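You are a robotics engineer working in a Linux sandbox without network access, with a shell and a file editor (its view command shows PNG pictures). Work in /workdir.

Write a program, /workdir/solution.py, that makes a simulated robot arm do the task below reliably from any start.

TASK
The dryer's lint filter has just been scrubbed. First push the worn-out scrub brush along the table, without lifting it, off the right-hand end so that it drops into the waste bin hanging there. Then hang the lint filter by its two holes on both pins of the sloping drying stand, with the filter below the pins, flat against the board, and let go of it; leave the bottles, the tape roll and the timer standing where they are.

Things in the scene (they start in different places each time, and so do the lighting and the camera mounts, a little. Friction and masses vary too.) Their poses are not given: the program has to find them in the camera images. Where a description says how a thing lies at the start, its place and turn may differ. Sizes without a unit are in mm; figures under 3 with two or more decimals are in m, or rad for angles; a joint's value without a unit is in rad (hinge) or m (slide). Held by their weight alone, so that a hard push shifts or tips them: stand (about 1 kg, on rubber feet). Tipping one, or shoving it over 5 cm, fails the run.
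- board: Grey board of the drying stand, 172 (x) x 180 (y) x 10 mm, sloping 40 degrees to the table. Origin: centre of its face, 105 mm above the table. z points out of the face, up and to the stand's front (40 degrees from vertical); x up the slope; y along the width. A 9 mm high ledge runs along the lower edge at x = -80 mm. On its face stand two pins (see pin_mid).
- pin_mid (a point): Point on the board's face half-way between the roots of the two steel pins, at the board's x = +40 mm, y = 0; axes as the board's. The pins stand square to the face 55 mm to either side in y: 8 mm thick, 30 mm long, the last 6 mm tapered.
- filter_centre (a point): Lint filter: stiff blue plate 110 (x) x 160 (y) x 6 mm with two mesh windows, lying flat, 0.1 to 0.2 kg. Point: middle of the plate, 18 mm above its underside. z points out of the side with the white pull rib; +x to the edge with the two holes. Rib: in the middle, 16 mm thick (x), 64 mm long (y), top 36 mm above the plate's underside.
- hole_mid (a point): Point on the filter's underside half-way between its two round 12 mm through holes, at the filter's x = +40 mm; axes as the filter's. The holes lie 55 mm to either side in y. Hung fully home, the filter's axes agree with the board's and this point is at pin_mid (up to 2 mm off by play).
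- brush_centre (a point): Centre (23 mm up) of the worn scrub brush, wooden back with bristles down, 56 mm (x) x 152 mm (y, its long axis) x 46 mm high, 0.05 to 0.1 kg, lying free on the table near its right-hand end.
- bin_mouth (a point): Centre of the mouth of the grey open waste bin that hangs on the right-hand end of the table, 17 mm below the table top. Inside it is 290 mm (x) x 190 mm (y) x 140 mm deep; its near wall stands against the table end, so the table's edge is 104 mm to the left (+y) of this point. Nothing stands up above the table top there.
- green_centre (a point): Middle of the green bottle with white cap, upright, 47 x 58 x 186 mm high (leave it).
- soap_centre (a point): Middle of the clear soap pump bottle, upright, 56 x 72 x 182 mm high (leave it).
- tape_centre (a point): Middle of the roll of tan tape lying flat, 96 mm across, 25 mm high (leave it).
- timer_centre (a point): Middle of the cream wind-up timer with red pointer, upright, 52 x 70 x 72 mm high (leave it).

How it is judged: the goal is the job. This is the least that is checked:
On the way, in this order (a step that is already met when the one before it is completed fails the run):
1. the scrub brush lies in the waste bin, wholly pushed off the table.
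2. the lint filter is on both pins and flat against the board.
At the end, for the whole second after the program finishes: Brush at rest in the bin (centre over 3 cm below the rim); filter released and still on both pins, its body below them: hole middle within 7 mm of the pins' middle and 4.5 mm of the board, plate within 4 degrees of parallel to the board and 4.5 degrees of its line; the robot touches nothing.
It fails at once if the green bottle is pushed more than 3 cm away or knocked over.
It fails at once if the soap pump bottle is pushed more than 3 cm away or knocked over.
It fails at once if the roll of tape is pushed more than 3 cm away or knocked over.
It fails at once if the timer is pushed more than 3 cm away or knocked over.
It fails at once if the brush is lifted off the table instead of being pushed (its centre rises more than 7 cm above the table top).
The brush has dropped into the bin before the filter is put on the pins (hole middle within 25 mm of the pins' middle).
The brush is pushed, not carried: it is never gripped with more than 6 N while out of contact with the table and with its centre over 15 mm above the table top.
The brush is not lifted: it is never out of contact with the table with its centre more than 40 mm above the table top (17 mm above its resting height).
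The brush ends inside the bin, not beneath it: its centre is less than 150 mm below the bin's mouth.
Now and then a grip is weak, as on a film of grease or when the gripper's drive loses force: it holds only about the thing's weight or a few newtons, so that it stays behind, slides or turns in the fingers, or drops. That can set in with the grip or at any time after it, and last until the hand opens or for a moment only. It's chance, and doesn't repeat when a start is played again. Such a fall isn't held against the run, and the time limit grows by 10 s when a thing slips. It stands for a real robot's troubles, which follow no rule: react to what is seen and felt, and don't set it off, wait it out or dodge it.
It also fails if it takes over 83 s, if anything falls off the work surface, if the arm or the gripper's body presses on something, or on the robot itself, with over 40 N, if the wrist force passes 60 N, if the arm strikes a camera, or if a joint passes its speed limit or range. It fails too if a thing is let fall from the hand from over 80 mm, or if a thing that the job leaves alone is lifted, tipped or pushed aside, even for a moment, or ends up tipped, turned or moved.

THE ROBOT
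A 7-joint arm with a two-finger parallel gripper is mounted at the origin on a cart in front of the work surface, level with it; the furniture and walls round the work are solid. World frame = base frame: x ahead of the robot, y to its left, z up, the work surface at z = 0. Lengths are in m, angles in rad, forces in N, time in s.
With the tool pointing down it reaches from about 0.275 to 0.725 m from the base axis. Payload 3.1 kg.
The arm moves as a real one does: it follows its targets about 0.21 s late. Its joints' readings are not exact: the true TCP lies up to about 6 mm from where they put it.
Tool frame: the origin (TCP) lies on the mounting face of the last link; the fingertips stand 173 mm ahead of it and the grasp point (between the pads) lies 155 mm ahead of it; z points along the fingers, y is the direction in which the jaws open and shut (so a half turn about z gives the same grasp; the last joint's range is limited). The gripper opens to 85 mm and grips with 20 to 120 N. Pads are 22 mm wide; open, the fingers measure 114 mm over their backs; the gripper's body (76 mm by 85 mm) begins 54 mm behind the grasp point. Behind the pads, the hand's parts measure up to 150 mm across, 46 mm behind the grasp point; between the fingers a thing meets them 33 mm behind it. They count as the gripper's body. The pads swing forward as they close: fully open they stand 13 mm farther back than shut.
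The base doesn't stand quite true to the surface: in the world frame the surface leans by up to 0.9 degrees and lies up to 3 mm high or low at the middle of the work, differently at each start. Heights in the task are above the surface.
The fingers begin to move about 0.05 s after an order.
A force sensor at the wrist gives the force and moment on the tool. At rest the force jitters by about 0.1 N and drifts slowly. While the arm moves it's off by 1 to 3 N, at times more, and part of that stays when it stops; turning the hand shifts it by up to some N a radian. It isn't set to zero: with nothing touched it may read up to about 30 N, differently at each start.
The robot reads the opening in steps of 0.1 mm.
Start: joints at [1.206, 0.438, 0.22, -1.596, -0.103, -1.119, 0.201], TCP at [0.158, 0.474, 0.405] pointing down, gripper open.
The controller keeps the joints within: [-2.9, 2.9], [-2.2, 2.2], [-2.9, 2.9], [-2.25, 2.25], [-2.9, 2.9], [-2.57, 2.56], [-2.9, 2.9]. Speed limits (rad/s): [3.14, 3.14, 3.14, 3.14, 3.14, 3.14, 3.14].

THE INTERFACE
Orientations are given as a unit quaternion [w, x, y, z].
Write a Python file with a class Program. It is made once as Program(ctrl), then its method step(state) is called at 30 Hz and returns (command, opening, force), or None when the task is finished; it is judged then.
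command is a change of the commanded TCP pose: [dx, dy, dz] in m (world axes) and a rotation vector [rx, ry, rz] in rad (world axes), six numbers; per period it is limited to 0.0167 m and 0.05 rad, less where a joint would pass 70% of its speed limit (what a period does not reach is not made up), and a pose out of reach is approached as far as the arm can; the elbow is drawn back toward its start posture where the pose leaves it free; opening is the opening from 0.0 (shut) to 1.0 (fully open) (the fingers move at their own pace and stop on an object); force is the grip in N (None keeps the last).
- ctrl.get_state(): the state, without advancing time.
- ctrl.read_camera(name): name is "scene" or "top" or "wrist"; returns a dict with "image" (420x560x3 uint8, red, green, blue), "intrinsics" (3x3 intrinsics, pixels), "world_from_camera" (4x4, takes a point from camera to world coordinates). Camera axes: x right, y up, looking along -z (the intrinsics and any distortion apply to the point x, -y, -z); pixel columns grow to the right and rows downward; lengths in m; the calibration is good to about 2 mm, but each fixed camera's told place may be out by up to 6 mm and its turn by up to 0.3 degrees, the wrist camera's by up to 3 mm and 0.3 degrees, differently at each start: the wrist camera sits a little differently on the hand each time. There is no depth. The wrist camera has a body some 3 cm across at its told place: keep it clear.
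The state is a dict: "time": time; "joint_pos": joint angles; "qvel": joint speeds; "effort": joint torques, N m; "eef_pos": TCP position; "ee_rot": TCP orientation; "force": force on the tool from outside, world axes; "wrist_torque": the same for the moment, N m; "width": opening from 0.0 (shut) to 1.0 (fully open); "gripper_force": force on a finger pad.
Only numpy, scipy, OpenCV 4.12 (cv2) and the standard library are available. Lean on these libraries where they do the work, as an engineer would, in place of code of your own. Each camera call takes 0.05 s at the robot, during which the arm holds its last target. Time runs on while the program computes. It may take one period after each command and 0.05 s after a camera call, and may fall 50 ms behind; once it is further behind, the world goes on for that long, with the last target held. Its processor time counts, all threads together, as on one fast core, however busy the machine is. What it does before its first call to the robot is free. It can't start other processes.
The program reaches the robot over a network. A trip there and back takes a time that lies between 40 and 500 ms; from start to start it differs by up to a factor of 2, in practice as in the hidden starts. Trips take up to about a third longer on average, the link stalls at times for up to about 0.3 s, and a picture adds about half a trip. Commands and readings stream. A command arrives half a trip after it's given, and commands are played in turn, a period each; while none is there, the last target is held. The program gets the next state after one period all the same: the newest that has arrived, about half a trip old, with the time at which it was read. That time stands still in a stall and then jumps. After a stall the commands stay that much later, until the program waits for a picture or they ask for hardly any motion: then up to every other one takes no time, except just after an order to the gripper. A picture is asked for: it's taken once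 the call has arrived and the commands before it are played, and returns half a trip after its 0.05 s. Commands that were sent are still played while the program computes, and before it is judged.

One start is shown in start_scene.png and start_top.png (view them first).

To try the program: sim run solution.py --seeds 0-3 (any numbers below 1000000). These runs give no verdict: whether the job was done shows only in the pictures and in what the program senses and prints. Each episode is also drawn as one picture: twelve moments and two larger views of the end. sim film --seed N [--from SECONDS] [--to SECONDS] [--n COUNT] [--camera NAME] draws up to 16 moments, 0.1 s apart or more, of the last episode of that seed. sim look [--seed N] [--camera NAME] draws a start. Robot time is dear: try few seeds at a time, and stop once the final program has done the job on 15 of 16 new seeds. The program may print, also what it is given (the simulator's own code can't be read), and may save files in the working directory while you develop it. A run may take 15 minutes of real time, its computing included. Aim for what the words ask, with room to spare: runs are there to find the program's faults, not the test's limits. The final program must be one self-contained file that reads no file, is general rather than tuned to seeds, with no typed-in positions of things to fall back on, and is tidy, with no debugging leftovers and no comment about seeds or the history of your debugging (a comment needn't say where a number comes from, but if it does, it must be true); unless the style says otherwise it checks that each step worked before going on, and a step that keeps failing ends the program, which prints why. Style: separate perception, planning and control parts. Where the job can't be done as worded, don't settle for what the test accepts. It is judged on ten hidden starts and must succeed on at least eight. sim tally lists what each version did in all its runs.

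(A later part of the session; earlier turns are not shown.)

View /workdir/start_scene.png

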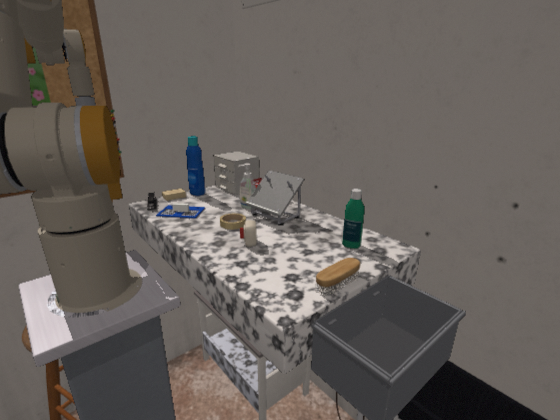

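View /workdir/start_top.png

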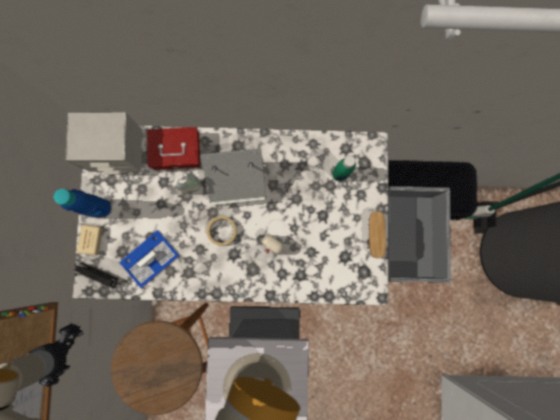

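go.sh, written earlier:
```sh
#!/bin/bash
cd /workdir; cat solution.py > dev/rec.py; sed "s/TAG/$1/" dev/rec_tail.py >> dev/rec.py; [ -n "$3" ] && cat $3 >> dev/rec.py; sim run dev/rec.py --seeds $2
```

```bash
cd /workdir && wc -l solution.py && sed -n 1,560p solution.py
```

```bash
cd /workdir && sed -n 560,1200p solution.py
```

```bash
cd /workdir && sim tally; cat dev/go.sh; ls . dev
```

```text
1298 solution.py
"""Push the scrub brush into the bin, then hang the lint filter on the drying stand.

Perception turns pictures into poses and an obstacle cloud, planning turns those into hand
poses and push strokes, and control runs the arm. Program ties the three together as one
generator that yields a command per period. Poses are 4x4 matrices; units are m, rad, N, s.
"""
from collections import deque
from copy import copy
from dataclasses import dataclass
from itertools import product

import cv2
import numpy as np
from scipy import ndimage
from scipy.optimize import least_squares
from scipy.spatial.transform import Rotation

cv2.setNumThreads(1)

# Robot
PERIOD = 1 / 30
MAX_OPENING = 0.085
GRASP_POINT = (0.0, 0.0, 0.155)
REACH = (0.275, 0.725)
SHOULDER = np.array([0.0, 0.0, 0.366])
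FOREARM_END_BACK, FOREARM_END_SIDE = 0.187, 0.074    # offsets of the forearm's end from the TCP
CAMERA_IN_TOOL = np.array([0.0745, -0.008, 0.031])
CAMERA_PITCH = 0.31

# Things
FILTER_HALF = (0.055, 0.080)
FILTER_THICKNESS = 0.006
RIB_THICKNESS, RIB_TOP = 0.016, 0.036
HOLE_X, HOLE_Y, HOLE_RADIUS = 0.040, 0.055, 0.006    # the pins have the same x and y on the board
BOARD_HALF = (0.086, 0.090)
BOARD_THICKNESS, BOARD_HEIGHT, BOARD_SLOPE = 0.010, 0.105, np.radians(40)
BOARD_BEVEL, PIN_LENGTH, COLLAR_RADIUS = 0.0015, 0.030, 0.008
LEDGE_X, LEDGE_HEIGHT = -0.080, 0.009
BRUSH_HALF_WIDTH, BRUSH_HALF_LENGTH, BRUSH_HEIGHT = 0.028, 0.076, 0.046
BIN_HALF = (0.145, 0.095)
BIN_RIM, BIN_RIM_Z, BIN_FLOOR_Z, BIN_FROM_EDGE = 0.012, -0.017, -0.157, 0.104
TAPE_DIAMETER, TAPE_HEIGHT, TIMER_HEIGHT, BOTTLE_HEIGHT = 0.096, 0.025, 0.072, 0.186


class Failure(Exception):
    """The job cannot go on."""


class Retry(Exception):
    """This attempt at a step went wrong; another may work."""


class Dropped(Retry):
    """The fingers have lost the filter."""


# --------------------------------------------------------------------------------------------
# Geometry
# --------------------------------------------------------------------------------------------

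def make_pose(position=(0, 0, 0), rotvec=(0, 0, 0)):
    pose = np.eye(4)
    pose[:3, :3] = cv2.Rodrigues(np.array(rotvec, float))[0]
    pose[:3, 3] = position
    return pose


def shift(x=0.0, y=0.0, z=0.0):
    return make_pose((x, y, z))


def turn(x=0.0, y=0.0, z=0.0):
    return make_pose(rotvec=(x, y, z))


def apply(pose, points):
    return np.asarray(points) @ pose[:3, :3].T + pose[:3, 3]


def relative(frame, pose):
    """The pose as seen from the frame."""
    return np.linalg.solve(frame, pose)


def rotvec_of(matrix):
    return Rotation.from_matrix(matrix[:3, :3]).as_rotvec()


def difference(a, b):
    """Distance and angle between two poses."""
    step = relative(a, b)
    return np.linalg.norm(step[:3, 3]), np.linalg.norm(rotvec_of(step))


def wrap(angle):
    return (angle + np.pi) % (2 * np.pi) - np.pi


def first_found(*options):
    return next((option for option in options if option is not None), None)


def grid_points(xs, ys, z):
    return np.array(list(product(xs, ys, [z])))


def rectangle(half_x, half_y, z=0.0):
    return np.array([[half_x, half_y, z], [half_x, -half_y, z],
                     [-half_x, -half_y, z], [-half_x, half_y, z]])


def outline(corners, spacing=0.012):
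    """Points round a closed polygon."""
    return np.vstack([np.linspace(a, b, int(np.linalg.norm(b - a) / spacing) + 1, endpoint=False)
                      for a, b in zip(corners, np.roll(corners, -1, axis=0))])


def fingertip_z(opening):
    """How far the fingertips stand ahead of the TCP."""
    return 0.173 - 0.013 * (opening / MAX_OPENING) ** 2.5


# --------------------------------------------------------------------------------------------
# Perception
# --------------------------------------------------------------------------------------------

BLUE = 0.17      # least blueness of the filter's plate


class View:
    """A calibrated picture. Rows from last_row down show the hand and are ignored."""

    def __init__(self, shot, opening=None):
        self.image = shot["image"].astype(np.float32)
        self.intrinsics = np.asarray(shot["intrinsics"])
        self.pose = np.asarray(shot["world_from_camera"]) @ np.diag([1.0, -1.0, -1.0, 1.0])
        self.centre = self.pose[:3, 3]
        self.matrix = self.intrinsics @ np.linalg.inv(self.pose)[:3]
        self.last_row, self.columns = self.image.shape[:2]
        if opening is not None:
            to_tips = np.arctan2(CAMERA_IN_TOOL[0] - 0.011, fingertip_z(opening) - CAMERA_IN_TOOL[2])
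            self.last_row = int(self.intrinsics[1, 2]
                                + self.intrinsics[1, 1] * np.tan(to_tips - CAMERA_PITCH))

    def project(self, points):
        pixels = points @ self.matrix[:, :3].T + self.matrix[:, 3]
        return pixels[..., :2] / pixels[..., 2:]

    def on_level(self, pixels, z):
        """Where the pixels' rays meet the horizontal plane at height z."""
        rays = np.c_[pixels, np.ones(len(pixels))] @ np.linalg.inv(self.matrix[:, :3]).T
        return self.centre + rays * ((z - self.centre[2]) / rays[:, 2:])

    def sees(self, pixels):
        return ((pixels > 1) & (pixels < (self.columns - 2, self.last_row))).all(axis=-1)

    def mask_of(self, points):
        """The pixels covered by the convex hull of the points."""
        mask = np.zeros(self.image.shape[:2], np.uint8)
        return cv2.fillConvexPoly(mask, cv2.convexHull(np.int32(self.project(points))), 255)

    def blueness(self):
        red, blue = self.image[..., 0], self.image[..., 2]
        return (blue - red) / (blue + red + 80)

    def tan_mask(self, hues=(20, 45), least_saturation=0.36):
        """Pixels of the brush's wood or, given other limits, of the tape."""
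        hue, saturation, value = cv2.split(cv2.cvtColor(
            cv2.GaussianBlur(self.image, (3, 3), 0), cv2.COLOR_RGB2HSV))
        return (hue > hues[0]) & (hue < hues[1]) & (saturation > least_saturation) & (value > 25)


def sample(image, pixels):
    return cv2.remap(image, pixels.astype(np.float32), None, cv2.INTER_LINEAR,
                     borderMode=cv2.BORDER_REPLICATE)


def blobs(mask, min_area):
    """Outer contours in a mask, largest first."""
    contours, _ = cv2.findContours(mask.astype(np.uint8), cv2.RETR_EXTERNAL, cv2.CHAIN_APPROX_NONE)
    return sorted((c[:, 0] for c in contours if cv2.contourArea(c) >= min_area),
                  key=cv2.contourArea, reverse=True)


def footprint(view, contour, z):
    """Centre, long axis angle, length and width of a blob that lies at height z."""
    points = view.on_level(contour, z)[:, :2].astype(np.float32)
    centre, (a, b), degrees = cv2.minAreaRect(points)
    return np.array(centre), np.radians(degrees + (90 if b > a else 0)), max(a, b), min(a, b)


def within_reach(point, slack=0.06):
    return point[0] > 0 and REACH[0] - slack < np.hypot(*point[:2]) < REACH[1] + slack


@dataclass
class Edges:
    """Points on the outline of a plate, its outward normals there, and its two faces' heights."""
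    points: np.ndarray
    normals: np.ndarray
    top: float
    bottom: float

    @classmethod
    def of(cls, parts, top, bottom):
        return cls(np.vstack([p for p, _ in parts]), np.vstack([n for _, n in parts]), top, bottom)

    def silhouette(self, eye):
        """The points, each on the face that bounds the plate when seen from the eye."""
        side_shows = ((eye - self.points) * self.normals).sum(axis=1) > 0
        return self.points + np.outer(np.where(side_shows, self.bottom, self.top), [0, 0, 1])


def straight_sides(corners):
    """Edge points and outward normals along a clockwise run of corners."""
    parts = []
    for a, b in zip(corners[:-1], corners[1:]):
        length = np.linalg.norm(b - a)
        points = np.linspace(a, b, int(length / 0.003))[2:-2]
        parts.append((points, np.tile(np.cross([0, 0, 1], b - a) / length, (len(points), 1))))
    return parts


def pin_circles(radius):
    """Edge points and normals round both holes or both pin collars."""
    angles = np.linspace(0, 2 * np.pi, 40, endpoint=False)
    radial = np.c_[np.cos(angles), np.sin(angles), np.zeros_like(angles)]
    return [(radius * radial + (HOLE_X, y, 0), -radial) for y in (HOLE_Y, -HOLE_Y)]


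def ledge_line(x):
    return straight_sides(grid_points([x], [-0.088, 0.088], 0.0))


FILTER_EDGES = [Edges.of(straight_sides(rectangle(*FILTER_HALF)[[0, 1, 2, 3, 0]]) + pin_circles(HOLE_RADIUS),
                         FILTER_THICKNESS, 0.0)]
# The bevel's outermost 0.4 mm are too dark to tell from the background.
BOARD_FACE_EDGES = [Edges.of(straight_sides(rectangle(*np.subtract(BOARD_HALF, 0.0004))[[3, 0, 1, 2]]),
                             -BOARD_BEVEL, -BOARD_THICKNESS),
                    Edges.of(pin_circles(COLLAR_RADIUS) + ledge_line(LEDGE_X + 0.002), 0.0, 0.0)]
BOARD_EDGES = BOARD_FACE_EDGES + [Edges.of(ledge_line(LEDGE_X - 0.002), 0.008, 0.008)]


class EdgeScan:
    """Edge strength in one view along the normals of a model's projected outline."""
    STEP = 0.5

    def __init__(self, view, strength, edges, pose, span, hidden=None):
        eye = apply(np.linalg.inv(pose), view.centre)
        points = np.vstack([e.silhouette(eye) for e in edges])
        normals = np.vstack([e.normals for e in edges])
        pixels = view.project(apply(pose, points))
        along = view.project(apply(pose, points + 1e-4 * np.cross(normals, [0, 0, 1]))) - pixels
        outward = along[:, ::-1] * (1, -1) / np.linalg.norm(along, axis=1, keepdims=True)
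        offsets = np.arange(-span - 1, span + 1.1, self.STEP)
        rays = pixels[:, None] + offsets[:, None] * outward[:, None]
        visible = view.sees(rays)
        if hidden is not None:
            visible &= sample(hidden, rays) == 0
        keep = visible.any(axis=1)
        self.view, self.offsets = view, offsets[2:-2]
        self.points, self.pixels, self.outward = points[keep], pixels[keep], outward[keep]
        self.visible = visible[keep, 2:-2]
        self.strength = strength(rays)[keep] * self.visible

    def face_evidence(self):
        """How much each place looks like the end of a smooth face; neutral where it is out of sight."""
        edge = np.log1p(self.strength.clip(0, 4))
        inside = ndimage.shift(ndimage.uniform_filter1d(edge, 11, axis=1), (0, 11), order=0, mode="nearest")
        return np.where(self.visible, edge - inside, 0.5)

    def displacement(self, pose):
        """How far the outline of the given pose lies from the scanned one, in pixels."""
        return ((self.view.project(apply(pose, self.points)) - self.pixels) * self.outward).sum(axis=1)

    def peaks(self):
        """Offset of the strongest edge on each normal, and whether it is a real one."""
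        rows = np.arange(len(self.points))
        best = np.argmax(self.strength[:, 1:-1], axis=1) + 1
        before, at, after = (self.strength[rows, best + k] for k in (-1, 0, 1))
        fraction = 0.5 * (after - before) / np.maximum(2 * at - before - after, 1e-6)
        return self.offsets[best] + self.STEP * fraction.clip(-1, 1), (at > 1) & (at >= before) & (at >= after)


def blue_edge_strength(view):
    """Strength of steps from blue to anything else; 1 is the weakest that counts."""
    # The linear channel places the edge without bias; the normalised one ignores shadows.
    image = np.dstack([view.image[..., 2] - view.image[..., 0], view.blueness()])

    def strength(rays):
        profile = sample(image, rays)
        return ((profile[:, :-4] - profile[:, 4:]) / (15, 0.012)).min(axis=2)
    return strength


def any_edge_strength(view):
    """Strength of steps in brightness or colour, either way; 1 is the weakest that counts."""
    def strength(rays):
        profile = sample(view.image, rays)
        level = profile.mean(axis=(1, 2))[:, None] + 15
        return np.linalg.norm(profile[:, :-4] - profile[:, 4:], axis=2) / (0.07 * level)
    return strength


def fit_edges(sources, edges, pose, sigma, spans, prior=None):
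    """Pull a model's outline onto the edges in the pictures.

    sources are (view, strength, hidden mask); sigma says how far the six pose parameters may
    stray from the prior. Returns the pose and the share of the visible outline that fits.
    """
    prior = pose if prior is None else prior
    step = relative(prior, pose)
    params = np.r_[step[:3, 3], rotvec_of(step)] / sigma

    def pose_of(values):
        return prior @ make_pose(*np.split(values * sigma, 2))

    for span in spans:
        scans = [EdgeScan(view, strength, edges, pose_of(params), span, hidden)
                 for view, strength, hidden in sources]
        found, valid = map(np.concatenate, zip(*(scan.peaks() for scan in scans)))
        if valid.sum() < 20:
            return pose, 0.0

        def misfit(values):
            return (np.concatenate([scan.displacement(pose_of(values)) for scan in scans]) - found)[valid]

        def residuals(change):
            scaled = misfit(params + change) / max(0.7, span / 5)
            return np.r_[0.5 * np.sign(scaled) * np.sqrt(np.log1p(scaled ** 2)), params + change]

        params = params + least_squares(residuals, np.zeros(6), max_nfev=15, ftol=1e-4).x
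    return pose_of(params), (np.abs(misfit(params)) < 1.0).sum() / len(valid)


def search_edges(sources, edges, pose, ranges, span, blur=1):
    """The pose on a grid round the given one whose outline meets most edges.

    ranges maps a pose parameter's index to the values to try for it; span is the furthest, in
    pixels, that they move the outline, and an edge counts for blur scan steps round it.
    """
    trials = np.zeros((np.prod([len(r) for r in ranges.values()]), 6))
    trials[:, list(ranges)] = list(product(*ranges.values()))
    score = np.zeros(len(trials))
    for view, strength, hidden in sources:
        scan = EdgeScan(view, strength, edges, pose, span, hidden)
        slopes = np.array([scan.displacement(pose @ make_pose(*np.split(1e-4 * unit, 2))) / 1e-4
                           for unit in np.eye(6)])
        columns = (np.float32(trials) @ np.float32(slopes / scan.STEP) + (len(scan.offsets) / 2)).astype(np.int16)
        evidence = ndimage.maximum_filter1d(scan.face_evidence(), blur, axis=1)
        score += evidence[np.arange(len(evidence)), columns.clip(0, evidence.shape[1] - 1)].sum(axis=1)
    return pose @ make_pose(*np.split(trials[np.argmax(score)], 2))


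def filter_pattern_score(view, pose):
    """Share of probe points that are blue on the filter's solid band and not blue on its windows."""
    band = grid_points([0.030, 0.040, 0.048], [-0.07, -0.035, -0.02, 0.0, 0.02, 0.035, 0.07], FILTER_THICKNESS)
    windows = grid_points([-0.038, -0.030, -0.022], [-0.06, -0.05, -0.04, 0.04, 0.05, 0.06], FILTER_THICKNESS)
    pixels = view.project(apply(pose, np.vstack([band, windows])))
    blue = sample(view.blueness(), pixels[None])[0] > BLUE
    return np.mean(blue == (np.arange(len(pixels)) < len(band)))


def spot_filter(view):
    """Rough pose of the filter, up to a half turn: the blue blob in reach closest to its size."""
    prints = [footprint(view, contour, 0.0) for contour in blobs(view.blueness() > BLUE, 150)]
    misfits = [(abs(length - 2 * FILTER_HALF[1]) + abs(width - 2 * FILTER_HALF[0]), *centre, angle)
               for centre, angle, length, width in prints if within_reach(centre)]
    if not misfits:
        return None
    _, x, y, angle = min(misfits)
    return shift(x, y) @ turn(z=wrap(2 * angle - np.pi) / 2)


def find_filter(view):
    """Pose of the filter's underside, whichever way it leans, or None if it is not in view."""
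    sources = [(view, blue_edge_strength(view), None)]
    model = rectangle(*FILTER_HALF, FILTER_THICKNESS / 2)
    best, best_fit = None, 0.6
    for contour in blobs(view.blueness() > BLUE, 1000)[:3]:
        quad = cv2.approxPolyN(contour, 4).reshape(-1, 2).astype(float)
        if len(quad) < 4:
            continue
        if cv2.contourArea(quad.astype(np.float32), oriented=True) < 0:
            quad = quad[::-1]
        for k in range(4):
            _, rotvecs, positions, errors = cv2.solvePnPGeneric(
                model, np.roll(quad, k, axis=0), view.intrinsics, None, flags=cv2.SOLVEPNP_SQPNP)
            for rotvec, position, error in zip(rotvecs, positions, np.ravel(errors)):
                pose = view.pose @ make_pose(position.ravel(), rotvec.ravel())
                plausible = error < 6 and pose[2, 2] > 0.3 and -0.05 < pose[2, 3] < 0.2
                if plausible and filter_pattern_score(view, pose) > 0.75:
                    pose, fit = fit_edges(sources, FILTER_EDGES, pose, np.repeat([0.02, 0.2], 3), (6, 3, 2))
                    if fit > best_fit:
                        best, best_fit = pose, fit
    return best


def track_filter(view, expected):
    """Pose of the filter in the fingers, or None if it is not near the expected one."""
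    sigma = np.array([0.004, 0.008, 0.008, 0.1, 0.008, 0.02])
    pose, fit = fit_edges([(view, blue_edge_strength(view), None)], FILTER_EDGES, expected, sigma, (16, 8, 3, 2))
    return pose if fit > 0.65 else None


def shows_rib(view, pose):
    """Whether the side with the white rib is up."""
    pixels = view.project(apply(pose, grid_points([0.0], np.linspace(-0.008, 0.008, 5), RIB_TOP)))
    return np.median(sample(view.blueness(), pixels[None])) < BLUE


def find_brush(view, edge_y):
    """The brush on the table as (x, y, angle of its long axis), or None."""
    best, best_misfit = None, 0.04
    for contour in blobs(view.tan_mask(), 150):
        centre, angle, length, width = footprint(view, contour, BRUSH_HEIGHT - 0.01)
        misfit = abs(length - 2 * BRUSH_HALF_LENGTH) + abs(width - 2 * BRUSH_HALF_WIDTH)
        if misfit < best_misfit and centre[1] > edge_y - 0.02 and within_reach(centre):
            best, best_misfit = np.r_[centre, wrap(2 * angle) / 2], misfit
    return best


def find_tape(views):
    """Points on the rim of the tape roll, which is too thin for stereo; none if it does not show."""
    for view in views:
        for contour in blobs(view.tan_mask((30, 62), 0.3), 500):
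            centre, _, length, width = footprint(view, contour, TAPE_HEIGHT / 2)
            if max(abs(length - TAPE_DIAMETER), abs(width - TAPE_DIAMETER)) < 0.015 and within_reach(centre):
                return view.on_level(contour, TAPE_HEIGHT / 2) * (1, 1, 2)
    return np.zeros((0, 3))


def find_bin(view):
    """Centre of the bin's mouth, from the step at the table's end and the rim's two ends."""
    cell = 0.002

    def plan_view(xs, ys, z):
        x, y = np.meshgrid(xs, ys, indexing="ij")
        return sample(view.image, view.project(np.dstack([x, y, np.full_like(x, z)])))

    ys = np.arange(-REACH[1], 0, cell)
    brightness = plan_view(np.arange(REACH[0], REACH[1] + 0.08, cell), ys, 0.0).mean(axis=(0, 2))
    rise = sum(np.correlate(brightness, np.repeat([-1, 0, 1], [n, 1, n]) / n, "same") for n in (4, 30))
    edge_y = ys[30 + np.argmax(rise[30:-30])]

    xs = np.arange(REACH[0] - BIN_HALF[0], REACH[1] + BIN_HALF[0], cell)
    profile = np.log(plan_view(xs, edge_y - np.arange(0.03, 0.17, cell), BIN_RIM_Z) + 15)
    steps = np.linalg.norm(np.gradient(np.median(profile, axis=1), axis=0), axis=1) ** 0.5
    centres = np.arange(*REACH, cell)
    score = sum(np.interp(centres + side * half, xs, steps)
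                for side in (-1, 1) for half in (BIN_HALF[0], BIN_HALF[0] + BIN_RIM))
    return np.array([centres[np.argmax(score)], edge_y - BIN_FROM_EDGE, BIN_RIM_Z])


def brush_in_bin(view, mouth):
    """Whether wood shows through the bin's mouth, and no larger than the brush looks from its floor."""
    wood = blobs(view.tan_mask() & (view.mask_of(mouth + rectangle(*BIN_HALF)) > 0), 30)
    return bool(wood) and footprint(view, wood[0], BIN_FLOOR_Z + BRUSH_HEIGHT)[2] < 2.4 * BRUSH_HALF_LENGTH


def stereo_cloud(left, right, ignored):
    """Points seen in two views, except in the ignored bodies (each given by points round it).

    Small errors in the two camera poses skew all depths, so the table is levelled to z = 0.
    """
    baseline = np.linalg.norm(right.centre - left.centre)
    across = (right.centre - left.centre) / baseline
    down = np.cross([0, 0, -1], across)
    down /= np.linalg.norm(down)
    axes = np.array([across, down, np.cross(across, down)])
    focal, size = left.intrinsics[0, 0], (left.columns + 60, left.last_row)
    intrinsics = left.intrinsics + np.array([[0, 0, 50], [0, 0, 0], [0, 0, 0]])
    pair = [cv2.warpPerspective((70 * np.log(view.image.mean(axis=2) + 8) - 140).astype(np.uint8),
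                                intrinsics @ axes @ np.linalg.inv(view.matrix[:, :3]), size)
            for view in (left, right)]
    least = int(focal * baseline / left.centre[2]) - 8
    matcher = cv2.StereoSGBM_create(least, 48, 5, P1=200, P2=1200, disp12MaxDiff=1, preFilterCap=15,
                                    uniquenessRatio=15, speckleWindowSize=80, speckleRange=1,
                                    mode=cv2.STEREO_SGBM_MODE_HH4)
    disparity = matcher.compute(*pair) / 16
    rows, columns = np.nonzero(disparity >= least)
    rays = np.c_[columns, rows, np.ones(len(rows))] @ np.linalg.inv(intrinsics).T @ axes
    disparity = disparity[rows, columns]

    table = -rays[:, 2] * focal * baseline / left.centre[2]
    terms = np.c_[rays[:, :2], np.ones(len(rays))]
    bias = np.zeros(3)
    for tolerance in (2.5, 1.0, 0.5):
        flat = np.abs(disparity - table - terms @ bias) < tolerance
        bias = np.linalg.lstsq(terms[flat][::10], (disparity - table)[flat][::10], rcond=None)[0]
    cloud = left.centre + rays * (focal * baseline / (disparity - terms @ bias))[:, None]
    columns, rows = np.int32(left.project(cloud)).clip(0, (left.columns - 1, left.last_row)).T
    return cloud[np.max([left.mask_of(body) for body in ignored], axis=0)[rows, columns] == 0]


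def board_pose(x, y, yaw):
    return shift(x, y, BOARD_HEIGHT) @ turn(z=yaw) @ turn(y=-BOARD_SLOPE)


def find_board(cloud, views):
    """Pose of the board: the largest patch of the cloud with its slope, fitted to its edges."""
    points = cloud[(np.abs(cloud[:, 2] - BOARD_HEIGHT) < 0.045) & (cloud[:, 0] < REACH[1] + 0.08)][::3]
    best = np.zeros((0, 3))
    for yaw in np.radians(np.arange(-60, 61, 2)):
        depth = points @ board_pose(0, 0, yaw)[:3, 2]
        counts, limits = np.histogram(depth, np.arange(-1, 1, 0.002))
        level = limits[np.argmax(np.convolve(counts, np.ones(4), "same"))]
        patch = points[np.abs(depth - level) < 0.004]
        if len(patch) > len(best):
            best, frame = patch, board_pose(0, 0, yaw)
    if len(best) < 300:
        return None
    local = apply(np.linalg.inv(frame), best)
    counts, limits = np.histogram(local[:, 1], np.arange(-1, 1, 0.002))
    window = np.convolve(np.ones(round(BOARD_HALF[1] / 0.001)), np.hanning(12))
    across = limits[np.argmax(np.convolve(counts, window, "same"))]
    height = np.median(local[:, 2])
    pose = frame @ shift(-height / np.tan(BOARD_SLOPE), across, height)

    sources = [(view, any_edge_strength(view), None) for view in views]
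    steps = np.linspace(-0.014, 0.014, 15)
    pose = search_edges(sources, BOARD_FACE_EDGES, pose, {0: steps, 1: steps, 5: np.linspace(-0.07, 0.07, 9)}, 20)
    pose, fit = fit_edges(sources, BOARD_EDGES, pose, np.array([0.005] * 3 + [0.004, 0.004, 0.03]), (3, 2))
    return pose if fit > 0.3 else None


def refine_board(sightings, rough, slack):
    """Pose of the board, within slack of the rough one, from close (view, filter pose) sightings."""
    cover = rectangle(FILTER_HALF[0] + 0.0015, FILTER_HALF[1] + 0.0015, FILTER_THICKNESS)
    sources = [(view, any_edge_strength(view), None if plate is None else view.mask_of(apply(plate, cover)))
               for view, plate in sightings]
    pose = rough
    for size, count, blur in ((slack, 15, 3), (0.0015, 7, 1)):
        steps = np.linspace(-size, size, count)
        ranges = {0: steps, 1: steps, 2: steps, 5: 2.5 * size * np.linspace(-1, 1, 5)}
        pose = search_edges(sources, BOARD_FACE_EDGES, pose, ranges, 10 + 2800 * size, blur)
    sigma = np.array([slack, slack, slack / 2, 0.006, 0.006, 3 * slack])
    pose, fit = fit_edges(sources, BOARD_EDGES, pose, sigma, (3, 2, 2), rough)
    return pose if fit > 0.5 else None


def seating(board, plate):
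    """How a filter sits on the board: the worse hole's offset from its pin, the height of the holes'
    middle above the board, and the angle between plate and board."""
    local = relative(board, plate)
    pins = grid_points([HOLE_X], [HOLE_Y, -HOLE_Y], 0.0)
    holes = apply(local, pins)
    return (np.linalg.norm((holes - pins)[:, :2], axis=1).max(), holes[:, 2].mean(),
            np.arccos(min(local[2, 2], 1.0)))


def is_on_pins(board, plate):
    offset, height, _ = seating(board, plate)
    return offset < 0.007 and height < PIN_LENGTH / 2


# --------------------------------------------------------------------------------------------
# Planning
# --------------------------------------------------------------------------------------------
```

```text

TRAVEL_HEIGHT = BOTTLE_HEIGHT + 0.04     # of the fingertips
PUSH_HEIGHT = 0.018                      # of the fingertips
BRUSH_FRICTION_RADIUS = 0.057            # lever of the table's friction against turning
PICK_OPENING = 0.042
GRIP_DEPTH = 0.020                       # of the fingertips below the rib's top
POINT_DOWN = turn(x=np.pi)


def upright_hand(x, y, tip_height, yaw, opening):
    return shift(x, y, tip_height + fingertip_z(opening)) @ turn(z=yaw) @ POINT_DOWN


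def overhead_view(point, yaw, opening):
    """A hand pose at travel height whose camera has the point in the middle of its free view."""
    return upright_hand(point[0], point[1], TRAVEL_HEIGHT + max(0.0, point[2]), yaw, opening) @ shift(x=-0.04)


def survey_view(y):
    """A high hand pose half-way out, tilted so that the camera looks straight down."""
    camera = shift(np.mean(REACH) - 0.05, y, 0.6) @ turn(y=-CAMERA_PITCH) @ POINT_DOWN
    return camera @ shift(*-CAMERA_IN_TOOL)


def split_attitude(pose):
    """A hand's attitude as (tilt rotation vector, yaw), the yaw on the last joint's own branch."""
    tilt = Rotation.align_vectors([pose[:3, 2]], [[0, 0, -1]])[0]
    ahead = tilt.inv().apply(pose[:3, 0])
    bearing = np.arctan2(pose[1, 3], pose[0, 3])
    return np.r_[tilt.as_rotvec(), bearing + wrap(np.arctan2(ahead[1], ahead[0]) - bearing)]


def wrist_twist(pose):
    """Roughly how far the last joint is turned in this pose."""
    return abs(split_attitude(pose)[3] - np.arctan2(pose[1, 3], pose[0, 3]))


def blend(start, goal, fractions, pivot=GRASP_POINT):
    """Hand poses from start to goal, with the pivot (in the tool frame) on a straight line."""
    a, b = (np.r_[apply(pose, pivot), split_attitude(pose)] for pose in (start, goal))
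    return [make_pose(v[:3], v[3:6]) @ turn(z=v[6]) @ POINT_DOWN @ shift(*np.negative(pivot))
            for v in a + np.outer(fractions, b - a)]


def hand_points(opening):
    """Outlines of the fingers, links, body, wrist and camera in the tool frame."""
    tip, half = fingertip_z(opening), opening / 2
    layers = [(0.012, half + 0.015, tip), (0.0195, half + 0.024, tip - 0.036),
              (0.0195, half + 0.033, tip - 0.046), (0.0195, max(0.069, half + 0.033), tip - 0.075),
              (0.038, 0.043, 0.101), (0.045, 0.045, 0.0)]
    camera = rectangle(0.018, 0.018, 0.018) + CAMERA_IN_TOOL
    return np.vstack([outline(rectangle(*layer)) for layer in layers] + [outline(camera)])


def rounded_outline(half_x, half_y):
    angles = np.linspace(0, 2 * np.pi, 48, endpoint=False)
    unit = np.c_[np.cos(angles), np.sin(angles)]
    return np.c_[np.sign(unit) * np.abs(unit) ** 0.55 * (half_x, half_y), 0 * angles]


BRUSH_OUTLINE = rounded_outline(BRUSH_HALF_LENGTH, BRUSH_HALF_WIDTH)


def brush_body(brush, margin):
    """Corners of a box round the brush."""
    corners = [rectangle(BRUSH_HALF_LENGTH + margin, BRUSH_HALF_WIDTH + margin, z) for z in (0.02, BRUSH_HEIGHT)]
    return apply(shift(*brush[:2]) @ turn(z=brush[2]), np.vstack(corners))


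def filter_body(plate, margin):
    return apply(plate, rectangle(FILTER_HALF[0] + margin, FILTER_HALF[1] + margin))


class Obstacles:
    """Distance field round the stand, the tape and whatever else the cloud shows on the table."""
    CELL, LEVEL, SHAPE = 0.003, 0.006, (270, 500)

    def __init__(self, cloud, board, tape, edge_y):
        self.corner = np.array([0.1, -0.75])
        stand = shift(*board[:2, 3]) @ turn(z=np.arctan2(board[1, 0], board[0, 0]))
        beside_stand = (np.abs(apply(np.linalg.inv(stand), cloud)[:, :2]) > (0.082, 0.102)).any(axis=1)
        seen = self.height_map(cloud[(cloud[:, 2] > 0.033) & (cloud[:, 1] > edge_y + 0.01) & beside_stand], 5)

        def span(half):
            return np.linspace(-half, half, 90)

        model = np.vstack([apply(board, grid_points(span(BOARD_HALF[0]), span(BOARD_HALF[1]), 0.0)),
                           apply(board, grid_points([LEDGE_X], span(BOARD_HALF[1]), LEDGE_HEIGHT)),
                           apply(board, grid_points([HOLE_X], [-HOLE_Y, HOLE_Y], PIN_LENGTH)), tape])
        heights = np.maximum(self.solidify(seen), self.height_map(model, 1))

        levels = np.arange(0, BOTTLE_HEIGHT + 0.07, self.LEVEL)
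        flat = np.array([cv2.distanceTransform((heights <= z).astype(np.uint8), cv2.DIST_L2, 5) * self.CELL
                         for z in levels]).clip(0, 0.06)
        self.field = flat.copy()
        for k in range(1, 10):
            self.field[k:] = np.minimum(self.field[k:], np.hypot(flat[:-k], (k - 1) * self.LEVEL))

    @staticmethod
    def solidify(heights):
        """Stereo sees smooth things in patches: drop specks, and fill the rest out to a timer or a bottle."""
        labels, count = ndimage.label(ndimage.binary_dilation(heights > 0, iterations=3))
        labels *= heights > 0
        area, tall_area = (np.bincount(labels[heights > z], minlength=count + 1) for z in (0, TIMER_HEIGHT + 0.025))

        def filled(chosen, margin):
            disc = cv2.getStructuringElement(cv2.MORPH_ELLIPSE, (25, 25))
            closed = cv2.morphologyEx(chosen[labels].astype(np.uint8), cv2.MORPH_CLOSE, disc)
            return cv2.dilate(closed, cv2.getStructuringElement(cv2.MORPH_ELLIPSE, (2 * margin + 1,) * 2))

        # Block matching widens things along the baseline by about a cell; a bottle's far side is unseen.
        low = ndimage.minimum_filter1d(filled(area >= 16, 0), 3, axis=1)
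        return np.maximum(TIMER_HEIGHT * low, BOTTLE_HEIGHT * filled((area >= 16) & (tall_area >= 8), 1))

    def moved(self, offset):
        other = copy(self)
        other.corner = self.corner + offset
        return other

    def cells(self, points):
        index = np.rint((points[..., :2] - self.corner) / self.CELL).astype(int)
        return tuple(np.moveaxis(index.clip(0, np.array(self.SHAPE) - 1), -1, 0))

    def height_map(self, points, min_points):
        """Height of the highest point in each cell, leaving out stray points."""
        heights, counts = np.zeros(self.SHAPE), np.zeros(self.SHAPE)
        np.maximum.at(heights, self.cells(points), points[:, 2])
        np.add.at(counts, self.cells(points), 1)
        return heights * (cv2.boxFilter(counts, -1, (3, 3), normalize=False) > min_points - 0.5)

    def clearance(self, points):
        level = (points[..., 2] / self.LEVEL).astype(int).clip(0, len(self.field) - 1)
        return self.field[(level, *self.cells(points))].min()

    def swept_clearance(self, poses, points):
        return self.clearance(np.array([apply(pose, points) for pose in poses]))


@dataclass
class Stroke:
    """One push with the sides of both fingers, whose two contacts steer the brush."""
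    path: np.ndarray        # rows of brush x, y and push heading
    opening: float
    endways: bool = False
    offset: float = 0.0     # of the hand to the left of the brush's centre
    cost: float = 0.0

    def brush_path(self):
        return self.path + (0, 0, 0 if self.endways else np.pi / 2)

    def hand_path(self):
        """Rows of hand x, y and yaw, beginning a little short of the brush."""
        heading = self.path[:, 2:]
        ahead, left = np.c_[np.cos(heading), np.sin(heading)], np.c_[-np.sin(heading), np.cos(heading)]
        behind = 0.009 + (BRUSH_HALF_LENGTH if self.endways else BRUSH_HALF_WIDTH)
        backwards = abs(wrap(heading[0, 0] - np.arctan2(self.path[0, 1], self.path[0, 0]))) > 2.2
        rows = np.c_[self.path[:, :2] - behind * ahead + self.offset * left, heading - np.pi * backwards]
        return np.vstack([rows[0] - np.r_[0.011 * ahead[0], 0], rows])

    def clearances(self, obstacles):
        """Least room at the start of the stroke, and further on."""
        def sweep(rows, points):
            plane = (rows[:, :1] + 1j * rows[:, 1:2]) + np.exp(1j * rows[:, 2:]) * (points[:, 0] + 1j * points[:, 1])
            return np.dstack([plane.real, plane.imag, np.broadcast_to(points[:, 2], plane.shape)])

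        hand = apply(upright_hand(0, 0, PUSH_HEIGHT, 0, self.opening), hand_points(self.opening))
        hand, brush = sweep(self.hand_path(), hand), sweep(self.brush_path(), BRUSH_OUTLINE)
        return np.array([min(map(obstacles.clearance, parts))
                         for parts in ((hand[:4], brush[2:3]), (hand[4:], brush[3:]))])

    def risk(self, obstacles):
        """The cost with a penalty for coming close to anything; the brush strays more further on."""
        room = self.clearances(obstacles)
        return self.cost + np.sum(np.divide((0.017, 0.024), room) ** 2) if room.min() > 0.002 else np.inf


def push_path(start, heading, length, bend=0.0, lever=0.04, drift=0.0):
    """The brush's way when it is turned by bend, as fast as a push at that lever from its centre
    turns it, while it moves at the angle drift to its heading."""
    step = 0.008
    radius = BRUSH_FRICTION_RADIUS ** 2 / lever
    headings = heading + np.sign(bend) * np.minimum(abs(bend), np.arange(0, length + step / 2, step) / radius)
    moves = step * np.c_[np.cos(headings + drift), np.sin(headings + drift)]
    return np.c_[start[:2] + np.cumsum(moves, axis=0) - moves, headings]


def best_final_stroke(brush, mouth, obstacles, openings):
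    """The safest stroke that sends the brush over the edge into the bin, as (risk, stroke)."""
    edge_y = mouth[1] + BIN_FROM_EDGE
    strokes = []
    for opening, drift, bend in product(openings, (-0.17, 0.0, 0.17), np.linspace(-1.2, 1.2, 41)):
        path = push_path(brush, brush[2] - np.pi / 2, 0.55, bend, opening / 2 + 0.007, drift)
        end = np.argmax(path[:, 1] < edge_y - 0.07)
        x, _, heading = path[np.argmax(path[:, 1] < edge_y)]
        miss = max(abs(x - mouth[0]), abs(path[end, 0] - mouth[0]) - 0.01)
        skew = heading + np.pi / 2
        if end > 2 and miss < 0.045 and abs(skew) < 0.55:
            cost = ((miss / 0.028) ** 2 + (skew / 0.45) ** 2 + (drift / 0.3) ** 2 + (bend / 1.2) ** 2
                    + (0.07 - opening) / 0.03)
            strokes.append(Stroke(path[:end + 1], opening, cost=cost))
    best = (np.inf, None)
    for stroke in sorted(strokes, key=lambda s: s.cost):
        if stroke.cost >= best[0]:
            break
        best = min(best, (stroke.risk(obstacles), stroke), key=lambda pair: pair[0])
    return best


def short_strokes(brush):
    """Strokes that only move the brush to a better place: endways, square on, or swinging it about one end."""
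    square = brush[2] - np.pi / 2
    for back, length in product((0, np.pi), (0.04, 0.07, 0.10, 0.13)):
        yield Stroke(push_path(brush, brush[2] + back, length), 0.024, endways=True, cost=2.5)
    for opening, bend in product((0.016, 0.03, 0.045), (-0.4, 0, 0.4)):
        yield Stroke(push_path(brush, square, 0.056, bend, opening / 2 + 0.007), opening, cost=2.5 + 0.01 / opening)
    for offset, length in product(np.r_[-0.055:-0.01:0.01, 0.015:0.06:0.01], (0.032, 0.056)):
        path = push_path(brush, square, length, -0.7 * np.sign(offset), abs(offset))
        yield Stroke(path, 0.008, offset=offset, cost=3 + 20 * abs(offset))


def plan_stroke(brush, mouth, obstacles):
    """The next stroke: straight into the bin if that is safe, or else one that prepares for it."""
    def distance_to_go(place):
        return np.abs(place[:2] - mouth[:2]).sum()

    best = best_final_stroke(brush, mouth, obstacles, (0.07, 0.055, 0.04))
    options = [(stroke.risk(obstacles), stroke) for stroke in short_strokes(brush)
               if stroke.cost < best[0] and stroke.path[-1, 1] > mouth[1] + BIN_FROM_EDGE + 0.035]
    for risk, stroke in sorted(options, key=lambda pair: pair[0]):
        if risk >= best[0]:
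            break
        after = stroke.brush_path()[-1]
        after[2] = wrap(2 * after[2]) / 2
        gain = distance_to_go(brush) - distance_to_go(after)
        further = 25 - 100 * gain if gain > 0.01 else np.inf
        total = risk + min(further, best_final_stroke(after, mouth, obstacles, (0.07, 0.045))[0])
        best = min(best, (total, stroke), key=lambda pair: pair[0])
    return best[1]


def has_elbow_room(pose):
    """Whether the forearm's end is far enough from the shoulder to keep the elbow off its stop."""
    side = np.cross([0, 0, 1], pose[:3, 2])
    forearm_end = (pose[:3, 3] - FOREARM_END_BACK * pose[:3, 2]
                   + FOREARM_END_SIDE * side / max(np.linalg.norm(side), 0.3))
    return np.linalg.norm(forearm_end - SHOULDER) > 0.39


def with_elbow_room(pose_at, least, most):
    """pose_at(angle) for the smallest angle that leaves the elbow room, or else for the largest."""
    return next(filter(has_elbow_room, map(pose_at, np.linspace(least, most, 25))), pose_at(most))


def hand_on_rib(side, lean=0.0):
    """The hand in the filter's frame, with its camera over the filter's +y (side 1) or -y end."""
    return (shift(z=RIB_TOP - GRIP_DEPTH / 2) @ turn(y=lean) @ turn(z=side * np.pi / 2) @ POINT_DOWN
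            @ shift(z=GRIP_DEPTH / 2 - fingertip_z(RIB_THICKNESS)))


def plan_grasp(plate, obstacles):
    """The side for the camera and the hand pose, by clearance and by the last joint's range."""
    slopes_like_board = plate[2, 0] > 0.3 and plate[0, 0] > 0.5
    options = []
    for side in (1, -1):
        hand = with_elbow_room(lambda lean: plate @ hand_on_rib(side, lean), 0.0, 0.3 * slopes_like_board)
        points = hand_points(PICK_OPENING)
        room = obstacles.clearance(apply(hand, points[points[:, 2] < 0.11]))
        if wrist_twist(hand) < 2.65:
            options.append((wrist_twist(hand) + 150 * max(0.0, 0.02 - room), side, hand))
    return min(options, key=lambda option: option[0])[1:]


def hang_pose(board, held, standoff, aside=0.0):
    """The hand pose that holds the filter's holes at standoff over the pins' roots.

    Facing the board squarely can fold the elbow to its stop, so the filter's lower edge is lifted
    as far as needed, within what the holes' play on the pins allows once they are near.
    """
    def pose_at(lift):
        height = standoff + (FILTER_HALF[0] - HOLE_X) * np.sin(lift)
        middle = FILTER_THICKNESS / 2
        plate = board @ shift(HOLE_X, aside, height + middle) @ turn(y=lift) @ shift(-HOLE_X, 0, -middle)
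        return plate @ np.linalg.inv(held)

    return with_elbow_room(pose_at, 0.04 if standoff > 0.01 else 0.0, 0.26 + 2 * max(0.0, standoff - 0.045))


def board_view(board, side):
    """A hand pose from which the camera, on the given side, sees the whole board."""
    return hang_pose(board, np.linalg.inv(hand_on_rib(side)), 0.135, -0.04 * side)


def plan_carry(start, board, held, side, obstacles):
    """Hand poses that take the filter, as low as is safe, to where the near pin shows beside it."""
    plate = np.vstack([outline(rectangle(*FILTER_HALF)), grid_points([-0.02, 0.02], np.linspace(-0.06, 0.06, 5), 0)])
    load = np.vstack([hand_points(RIB_THICKNESS), apply(held, plate)])
    lowest = apply(start, load)[:, 2].min()
    for standoff in np.arange(0.06, 0.17, 0.02):
        goal = hang_pose(board, held, standoff, -0.045 * side)
< truncated lines 300-314 >
# Control
# --------------------------------------------------------------------------------------------

class Arm:
    """Motion, gripper and camera. Methods that take time are generators of commands."""
    GRIP_FORCE = 40.0
    SPEED, TURN_SPEED = 0.38, 1.3

    def __init__(self, ctrl):
        self.ctrl = ctrl
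        self.history = deque(maxlen=5)
        self.target = None
        self.opening = MAX_OPENING
        self.holding = False

    def update(self, state):
        if not self.history or state["time"] > self.state["time"]:
            self.history.append(state)
        if self.target is None:
            self.target = self.pose

    @property
    def state(self):
        return self.history[-1]

    @property
    def pose(self):
        return make_pose(self.state["eef_pos"],
                         Rotation.from_quat(self.state["ee_rot"], scalar_first=True).as_rotvec())

    @property
    def width(self):
        return self.state["width"] * MAX_OPENING

    def force(self):
        return np.mean([state["force"] for state in list(self.history)[-2:]], axis=0)

    def steady(self, key, tolerance):
        values = [state[key] for state in self.history]
        return len(values) == self.history.maxlen and np.max(np.ptp(values, axis=0)) < tolerance

    def send(self, pose):
        """Command one period. Raises Dropped when the fingers close on nothing while carrying."""
        command = np.r_[pose[:3, 3] - self.target[:3, 3], rotvec_of(pose[:3, :3] @ self.target[:3, :3].T)]
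        self.target = pose
        yield command, self.opening / MAX_OPENING, self.GRIP_FORCE
        if self.holding and self.width < RIB_THICKNESS / 2:
            self.holding = False
            raise Dropped("the filter slid out of the fingers")

    def wait(self, seconds):
        end = self.state["time"] + seconds
        while self.state["time"] < end:
            yield from self.send(self.target)

    def error(self, goal):
        distance, angle = difference(self.pose @ shift(*GRASP_POINT), goal @ shift(*GRASP_POINT))
        return distance + 0.06 * angle

    def settle(self, tolerance=0.003):
        """Wait for the arm to catch up. If it rests elsewhere, count on from where it really is."""
        yield from self.wait(0.2)
        start = self.state["time"]
        while self.error(self.target) > tolerance or not self.steady("eef_pos", tolerance / 3):
            waited = self.state["time"] - start
            if waited > 1.5 or waited > 0.55 and self.steady("eef_pos", 0.0004):
                self.target = self.pose
                break
            yield from self.send(self.target)

    @staticmethod
    def timing(duration):
        """Fractions of a move, period by period, with a smooth start and stop."""
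        speeds = np.convolve(np.ones(int(duration / PERIOD) + 1), np.hanning(11)[1:-1])
        return np.cumsum(speeds) / speeds.sum()

    def follow(self, poses, force_limit=None):
        """Play poses. Past force_limit, back up to where the force began to rise and return False."""
        unloaded, free_pose = self.force(), self.pose
        for pose in poses:
            yield from self.send(pose)
            load = np.linalg.norm(self.force() - unloaded)
            if force_limit is None or load < force_limit / 2:
                free_pose = self.pose
            elif load > force_limit:
                for back in blend(self.target, free_pose, np.linspace(0, 1, 4)[1:]):
                    yield from self.send(back)
                yield from self.wait(0.4)
                return False
        return True

    def path_to(self, goal, speed, pivot=GRASP_POINT):
        start = self.target
        distance = max(np.linalg.norm(apply(goal, p) - apply(start, p)) for p in (pivot, np.zeros(3)))
        angle = np.linalg.norm(split_attitude(goal) - split_attitude(start))
        return blend(start, goal, self.timing(max(distance / speed, angle / self.TURN_SPEED)), pivot)

    def move(self, goal, speed=SPEED):
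        yield from self.follow(self.path_to(goal, speed))

    def feel_to(self, goal, speed, force_limit):
        """Move and come to rest, unless something is in the way. Returns whether the goal was reached."""
        return (yield from self.follow(self.path_to(goal, speed) + [goal] * 10, force_limit))

    def go(self, goal, speed=SPEED, tolerance=0.008):
        """Move to a pose and come to rest there."""
        for _ in range(3):
            yield from self.move(goal, speed)
            yield from self.settle(tolerance)
            if self.error(goal) <= tolerance:
                return
        if self.error(goal) > tolerance + 0.008:
            raise Retry("the arm cannot reach the pose it needs")

    def rise(self):
        """Go straight up until the fingertips clear everything on the table."""
        height = apply(self.target, (0, 0, fingertip_z(self.opening)))[2]
        if height < TRAVEL_HEIGHT - 0.01:
            yield from self.move(shift(z=TRAVEL_HEIGHT - height) @ self.target)

    def grips(self, thickness):
        """Whether the fingers press firmly on something of about this thickness."""
        return abs(self.width - thickness) < 0.004 and self.state["gripper_force"] > self.GRIP_FORCE / 2

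    def set_jaws(self, opening):
        """Open or close, and wait until the fingers have stopped."""
        self.opening, self.holding = opening, False
        yield from self.wait(0.35)
        end = self.state["time"] + 1.5
        while self.state["time"] < end and not self.steady("width", 0.003):
            yield from self.send(self.target)

    def look(self):
        shot = self.ctrl.read_camera("wrist")
        self.update(self.ctrl.get_state())
        return View(shot, self.width)


# --------------------------------------------------------------------------------------------
# The job
# --------------------------------------------------------------------------------------------

CLOSE_SLACK, WIDE_SLACK = 0.004, 0.013      # how far the board may be from a close or a distant look


class Program:
    def __init__(self, ctrl):
        self.ctrl = ctrl
        self.arm = Arm(ctrl)
        self.top = self.mouth = self.brush = self.plate = self.board = None
        self.obstacles = self.near_brush = self.brush_on_map = None
        self.maps_made = 0
        self.side = 1           # the end of the filter that the camera is over
        self.board_side = 1     # the same for the last clear look at the board
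        self.held = None        # the filter's pose in the tool frame
        self.mount = None       # the wrist camera's pose in the tool frame
        self.commands = self.run()

    def step(self, state):
        self.arm.update(state)
        return next(self.commands, None)

    def run(self):
        try:
            yield from self.attempt("survey the table", self.survey, 2)
            yield from self.attempt("push the brush into the bin", self.bin_brush, 3)
            yield from self.attempt("measure the board", self.measure_board, 2)
            yield from self.attempt("hang the filter", self.hang_filter, 5)
            self.say("done: the brush is in the bin and the filter hangs on both pins")
        except Failure as reason:
            self.say(f"stopped: {reason}")

    def say(self, text):
        print(f"[{self.arm.state['time']:5.1f} s] {text}")

    def attempt(self, name, action, tries):
        for _ in range(tries):
            try:
                return (yield from action())
            except Retry as reason:
                self.say(f"{name}: {reason}")
        raise Failure(f"could not {name} in {tries} tries")

    @property
    def edge_y(self):
        return self.mouth[1] + BIN_FROM_EDGE

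    def top_view(self):
        return View(self.ctrl.read_camera("top"))

    def survey(self):
        """Find things roughly with the top camera, then map the table."""
        self.top = self.top_view()
        self.mouth = find_bin(self.top)
        self.brush, self.plate = find_brush(self.top, self.edge_y), spot_filter(self.top)
        if self.brush is None or self.plate is None:
            raise Retry("the top camera does not show both the brush and the filter")
        yield from self.map_table()

    def map_table(self):
        """Take two stereo pairs with the wrist camera; a repeat takes them from other places."""
        views = []
        for y in np.add.outer([self.plate[1, 3], self.brush[1] + 0.12], [-0.005, -0.085]).ravel():
            yield from self.arm.go(survey_view(y - 0.05 * self.maps_made))
            views.append(self.arm.look())
        self.maps_made += 1
        self.plate = first_found(find_filter(views[0]), self.plate)
        self.brush_on_map = find_brush(views[3], self.edge_y)
        self.brush = first_found(self.brush_on_map, self.brush)
        ignored = [brush_body(self.brush, 0.012), filter_body(self.plate, 0.012)]
        cloud = np.vstack([stereo_cloud(*views[:2], ignored), stereo_cloud(*views[2:], ignored)])
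        self.board = first_found(find_board(cloud, views + [self.top]), self.board)
        if self.board is None:
            raise Retry("the wrist camera does not show the stand")
        self.obstacles = self.near_brush = Obstacles(cloud, self.board, find_tape(views[1:]), self.edge_y)

    def bin_brush(self):
        """Look and push until the brush is seen in the bin."""
        arm = self.arm
        for _ in range(4):
            yield from arm.rise()
            yield from arm.go(overhead_view((*self.brush[:2], 0.0), -np.pi / 2, arm.opening))
            view = arm.look()
            brush = find_brush(view, self.edge_y)
            if brush is None:
                if brush_in_bin(view, self.mouth):
                    return self.say("the brush is in the bin")
                self.brush = first_found(find_brush(self.top_view(), self.edge_y), self.brush)
                raise Retry("the brush shows neither under the hand nor in the bin")
            if self.brush_on_map is not None:
                # The close view is the truer one: shift the brush's neighbours along with it.
                self.near_brush = self.obstacles.moved((brush - self.brush_on_map)[:2].clip(-0.008, 0.008))
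            self.brush, self.brush_on_map = brush, None
            stroke = plan_stroke(brush, self.mouth, self.near_brush)
            if stroke is None:
                yield from self.map_table()
                raise Retry("no stroke clears the things round the brush")
            yield from self.push(stroke)
            self.brush = stroke.brush_path()[-1]
        raise Retry("the brush is still on the table")

    def push(self, stroke):
        arm, rows = self.arm, stroke.hand_path()
        rows[:, 2] = np.unwrap(rows[:, 2])

        def hand(row, height=PUSH_HEIGHT):
            return upright_hand(row[0], row[1], height, row[2], stroke.opening)

        arm.opening = stroke.opening
        yield from arm.move(hand(rows[0], TRAVEL_HEIGHT))
        yield from arm.go(hand(rows[0], BRUSH_HEIGHT + 0.015), 0.28, tolerance=0.003)
        if not (yield from arm.feel_to(hand(rows[0]), 0.05, force_limit=6)):
            raise Retry("the fingers met something on their way down")
        steps = np.linalg.norm(np.diff(rows[:, :2], axis=0), axis=1)
        along = np.r_[0, np.cumsum(steps)]
        samples = np.transpose([np.interp(arm.timing(along[-1] / 0.08) * along[-1], along, column)
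                                for column in rows.T])
        free = yield from arm.follow(map(hand, samples), force_limit=12)
        yield from arm.move(hand(rows[-2]) if free else arm.target, 0.1)
        if not free:
            self.brush = stroke.brush_path()[np.argmin(np.linalg.norm(rows[1:, :2] - arm.pose[:2, 3], axis=1))]
            raise Retry("the push met too much resistance")

    def measure_board(self):
        """Take a close look at the board while nothing hides it, with the hand turned as it will be."""
        self.board_side = plan_grasp(self.plate, self.obstacles)[0]
        self.arm.opening = PICK_OPENING
        yield from self.arm.go(board_view(self.board, self.board_side), tolerance=0.004)
        board = refine_board([(self.arm.look(), None)], self.board, WIDE_SLACK)
        if board is None:
            yield from self.map_table()
            raise Retry("the board's edges are not where the survey put them")
        self.board = board

    def hang_filter(self):
        """One whole attempt: find the filter, pick it up, hook it on, let go and check."""
        yield from self.locate_filter()
        if is_on_pins(self.board, self.plate) and (yield from self.check_hanging()):
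            return
        try:
            hand = yield from self.pick_filter()
            yield from self.carry_filter(hand)
        except Dropped:
            self.plate = self.arm.pose @ self.held
            raise
        yield from self.arm.set_jaws(PICK_OPENING)
        yield from self.arm.move(hang_pose(self.board, self.held, 0.045), 0.1)
        if not (yield from self.check_hanging()):
            raise Retry("the filter does not hang flat on both pins")

    def locate_filter(self):
        """Look at the filter where it was last seen; if it is not there, search from higher up."""
        arm = self.arm
        yield from arm.rise()
        arm.opening = PICK_OPENING
        for _ in range(4):
            yield from arm.go(self.view_of_filter(), tolerance=0.005)
            view = arm.look()
            plate = find_filter(view)
            if plate is None:
                yield from arm.go(survey_view(self.plate[1, 3]))
                view = arm.look()
                self.plate = first_found(find_filter(view), spot_filter(view), spot_filter(self.top_view()), self.plate)
            elif not shows_rib(view, plate):
                raise Failure("the filter lies on its back and cannot be gripped")
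            else:
                self.plate = plate
                if np.linalg.norm(plate[:3, 3] - view.centre) < 0.40:
                    return
        raise Failure("the filter is nowhere to be seen")

    def view_of_filter(self):
        yaw = split_attitude(plan_grasp(self.plate, self.obstacles)[1])[3]
        return overhead_view(self.plate[:3, 3].clip(None, (1, 1, BOARD_HEIGHT)), yaw, PICK_OPENING)

    def pick_filter(self):
        """Grip the rib, lift a little and check that the filter came along. Returns the gripping pose."""
        arm = self.arm
        self.side, hand = plan_grasp(self.plate, self.obstacles)
        near = hand @ shift(z=-0.03)
        yield from arm.move(shift(z=max(0.0, arm.target[2, 3] - near[2, 3])) @ near)
        yield from arm.go(near, 0.28, tolerance=0.003)
        if not (yield from arm.feel_to(hand, 0.04, force_limit=6)):
            raise Retry("the fingers met something on their way to the rib")
        self.held = np.linalg.inv(hand_on_rib(self.side))
        for _ in range(2):
            yield from arm.set_jaws(0.0)
```

```text
version 1, dev/dump.py: 2 runs, on seeds 0-1; peak wrist force 0 N, highest fall 0 mm, largest shift of a thing to be left alone 0 mm
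version 2, dev/explore.py: 2 runs, on seeds 2-3; peak wrist force 1 N, highest fall 0 mm, largest shift of a thing to be left alone 0 mm
version 3, dev/dump.py: 16 runs, on seeds 4-19; peak wrist force 0 N, highest fall 0 mm, largest shift of a thing to be left alone 0 mm
version 4, dev/explore2.py: 1 runs, on seeds 3; peak wrist force 2 N, highest fall 0 mm, largest shift of a thing to be left alone 0 mm
version 5, dev/explore3.py: 4 runs, on seeds 9-12; peak wrist force 2 N, highest fall 0 mm, largest shift of a thing to be left alone 0 mm
version 6, dev/rec.py: 2 runs, on seeds 2-3; peak wrist force 22 N, highest fall 75 mm, largest shift of a thing to be left alone 0 mm
version 7, dev/rec.py: 4 runs, on seeds 7-10; peak wrist force 22 N, highest fall 90 mm, largest shift of a thing to be left alone 0 mm
version 8, dev/rec.py: 4 runs, on seeds 10-13; peak wrist force 16 N, highest fall 76 mm, largest shift of a thing to be left alone 0 mm
version 9, dev/rec.py: 2 runs, on seeds 14-15; peak wrist force 11 N, highest fall 72 mm, largest shift of a thing to be left alone 10 mm
version 10, dev/rec.py: 2 runs, on seeds 16-17; peak wrist force 19 N, highest fall 53 mm, largest shift of a thing to be left alone 76 mm
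version 11, dev/rec.py: 3 runs, on seeds 17-19; peak wrist force 23 N, highest fall 72 mm, largest shift of a thing to be left alone 0 mm
The program as it stands hasn't run.
#!/bin/bash
cd /workdir; cat solution.py > dev/rec.py; sed "s/TAG/$1/" dev/rec_tail.py >> dev/rec.py; [ -n "$3" ] && cat $3 >> dev/rec.py; sim run dev/rec.py --seeds $2
.:
data
dev
pics
solution.py
start_scene.png
start_top.png

dev:
arm.py
chk.py
common.py
dump.py
ed.py
explore.py
explore2.py
explore3.py
go.sh
i1.py
inject.py
kin.py
m.png
m2.png
o1
o2
o3
rec.py
rec_tail.py
s1.png
s2.png
show.py
t1.py
t10.py
t11.py
t12.py
t13.py
t14.py
t15.py
t16.py
t2.py
t3.py
t4.py
t5.py
t6.py
t7.py
t8.py
t9.py
tr.py
```

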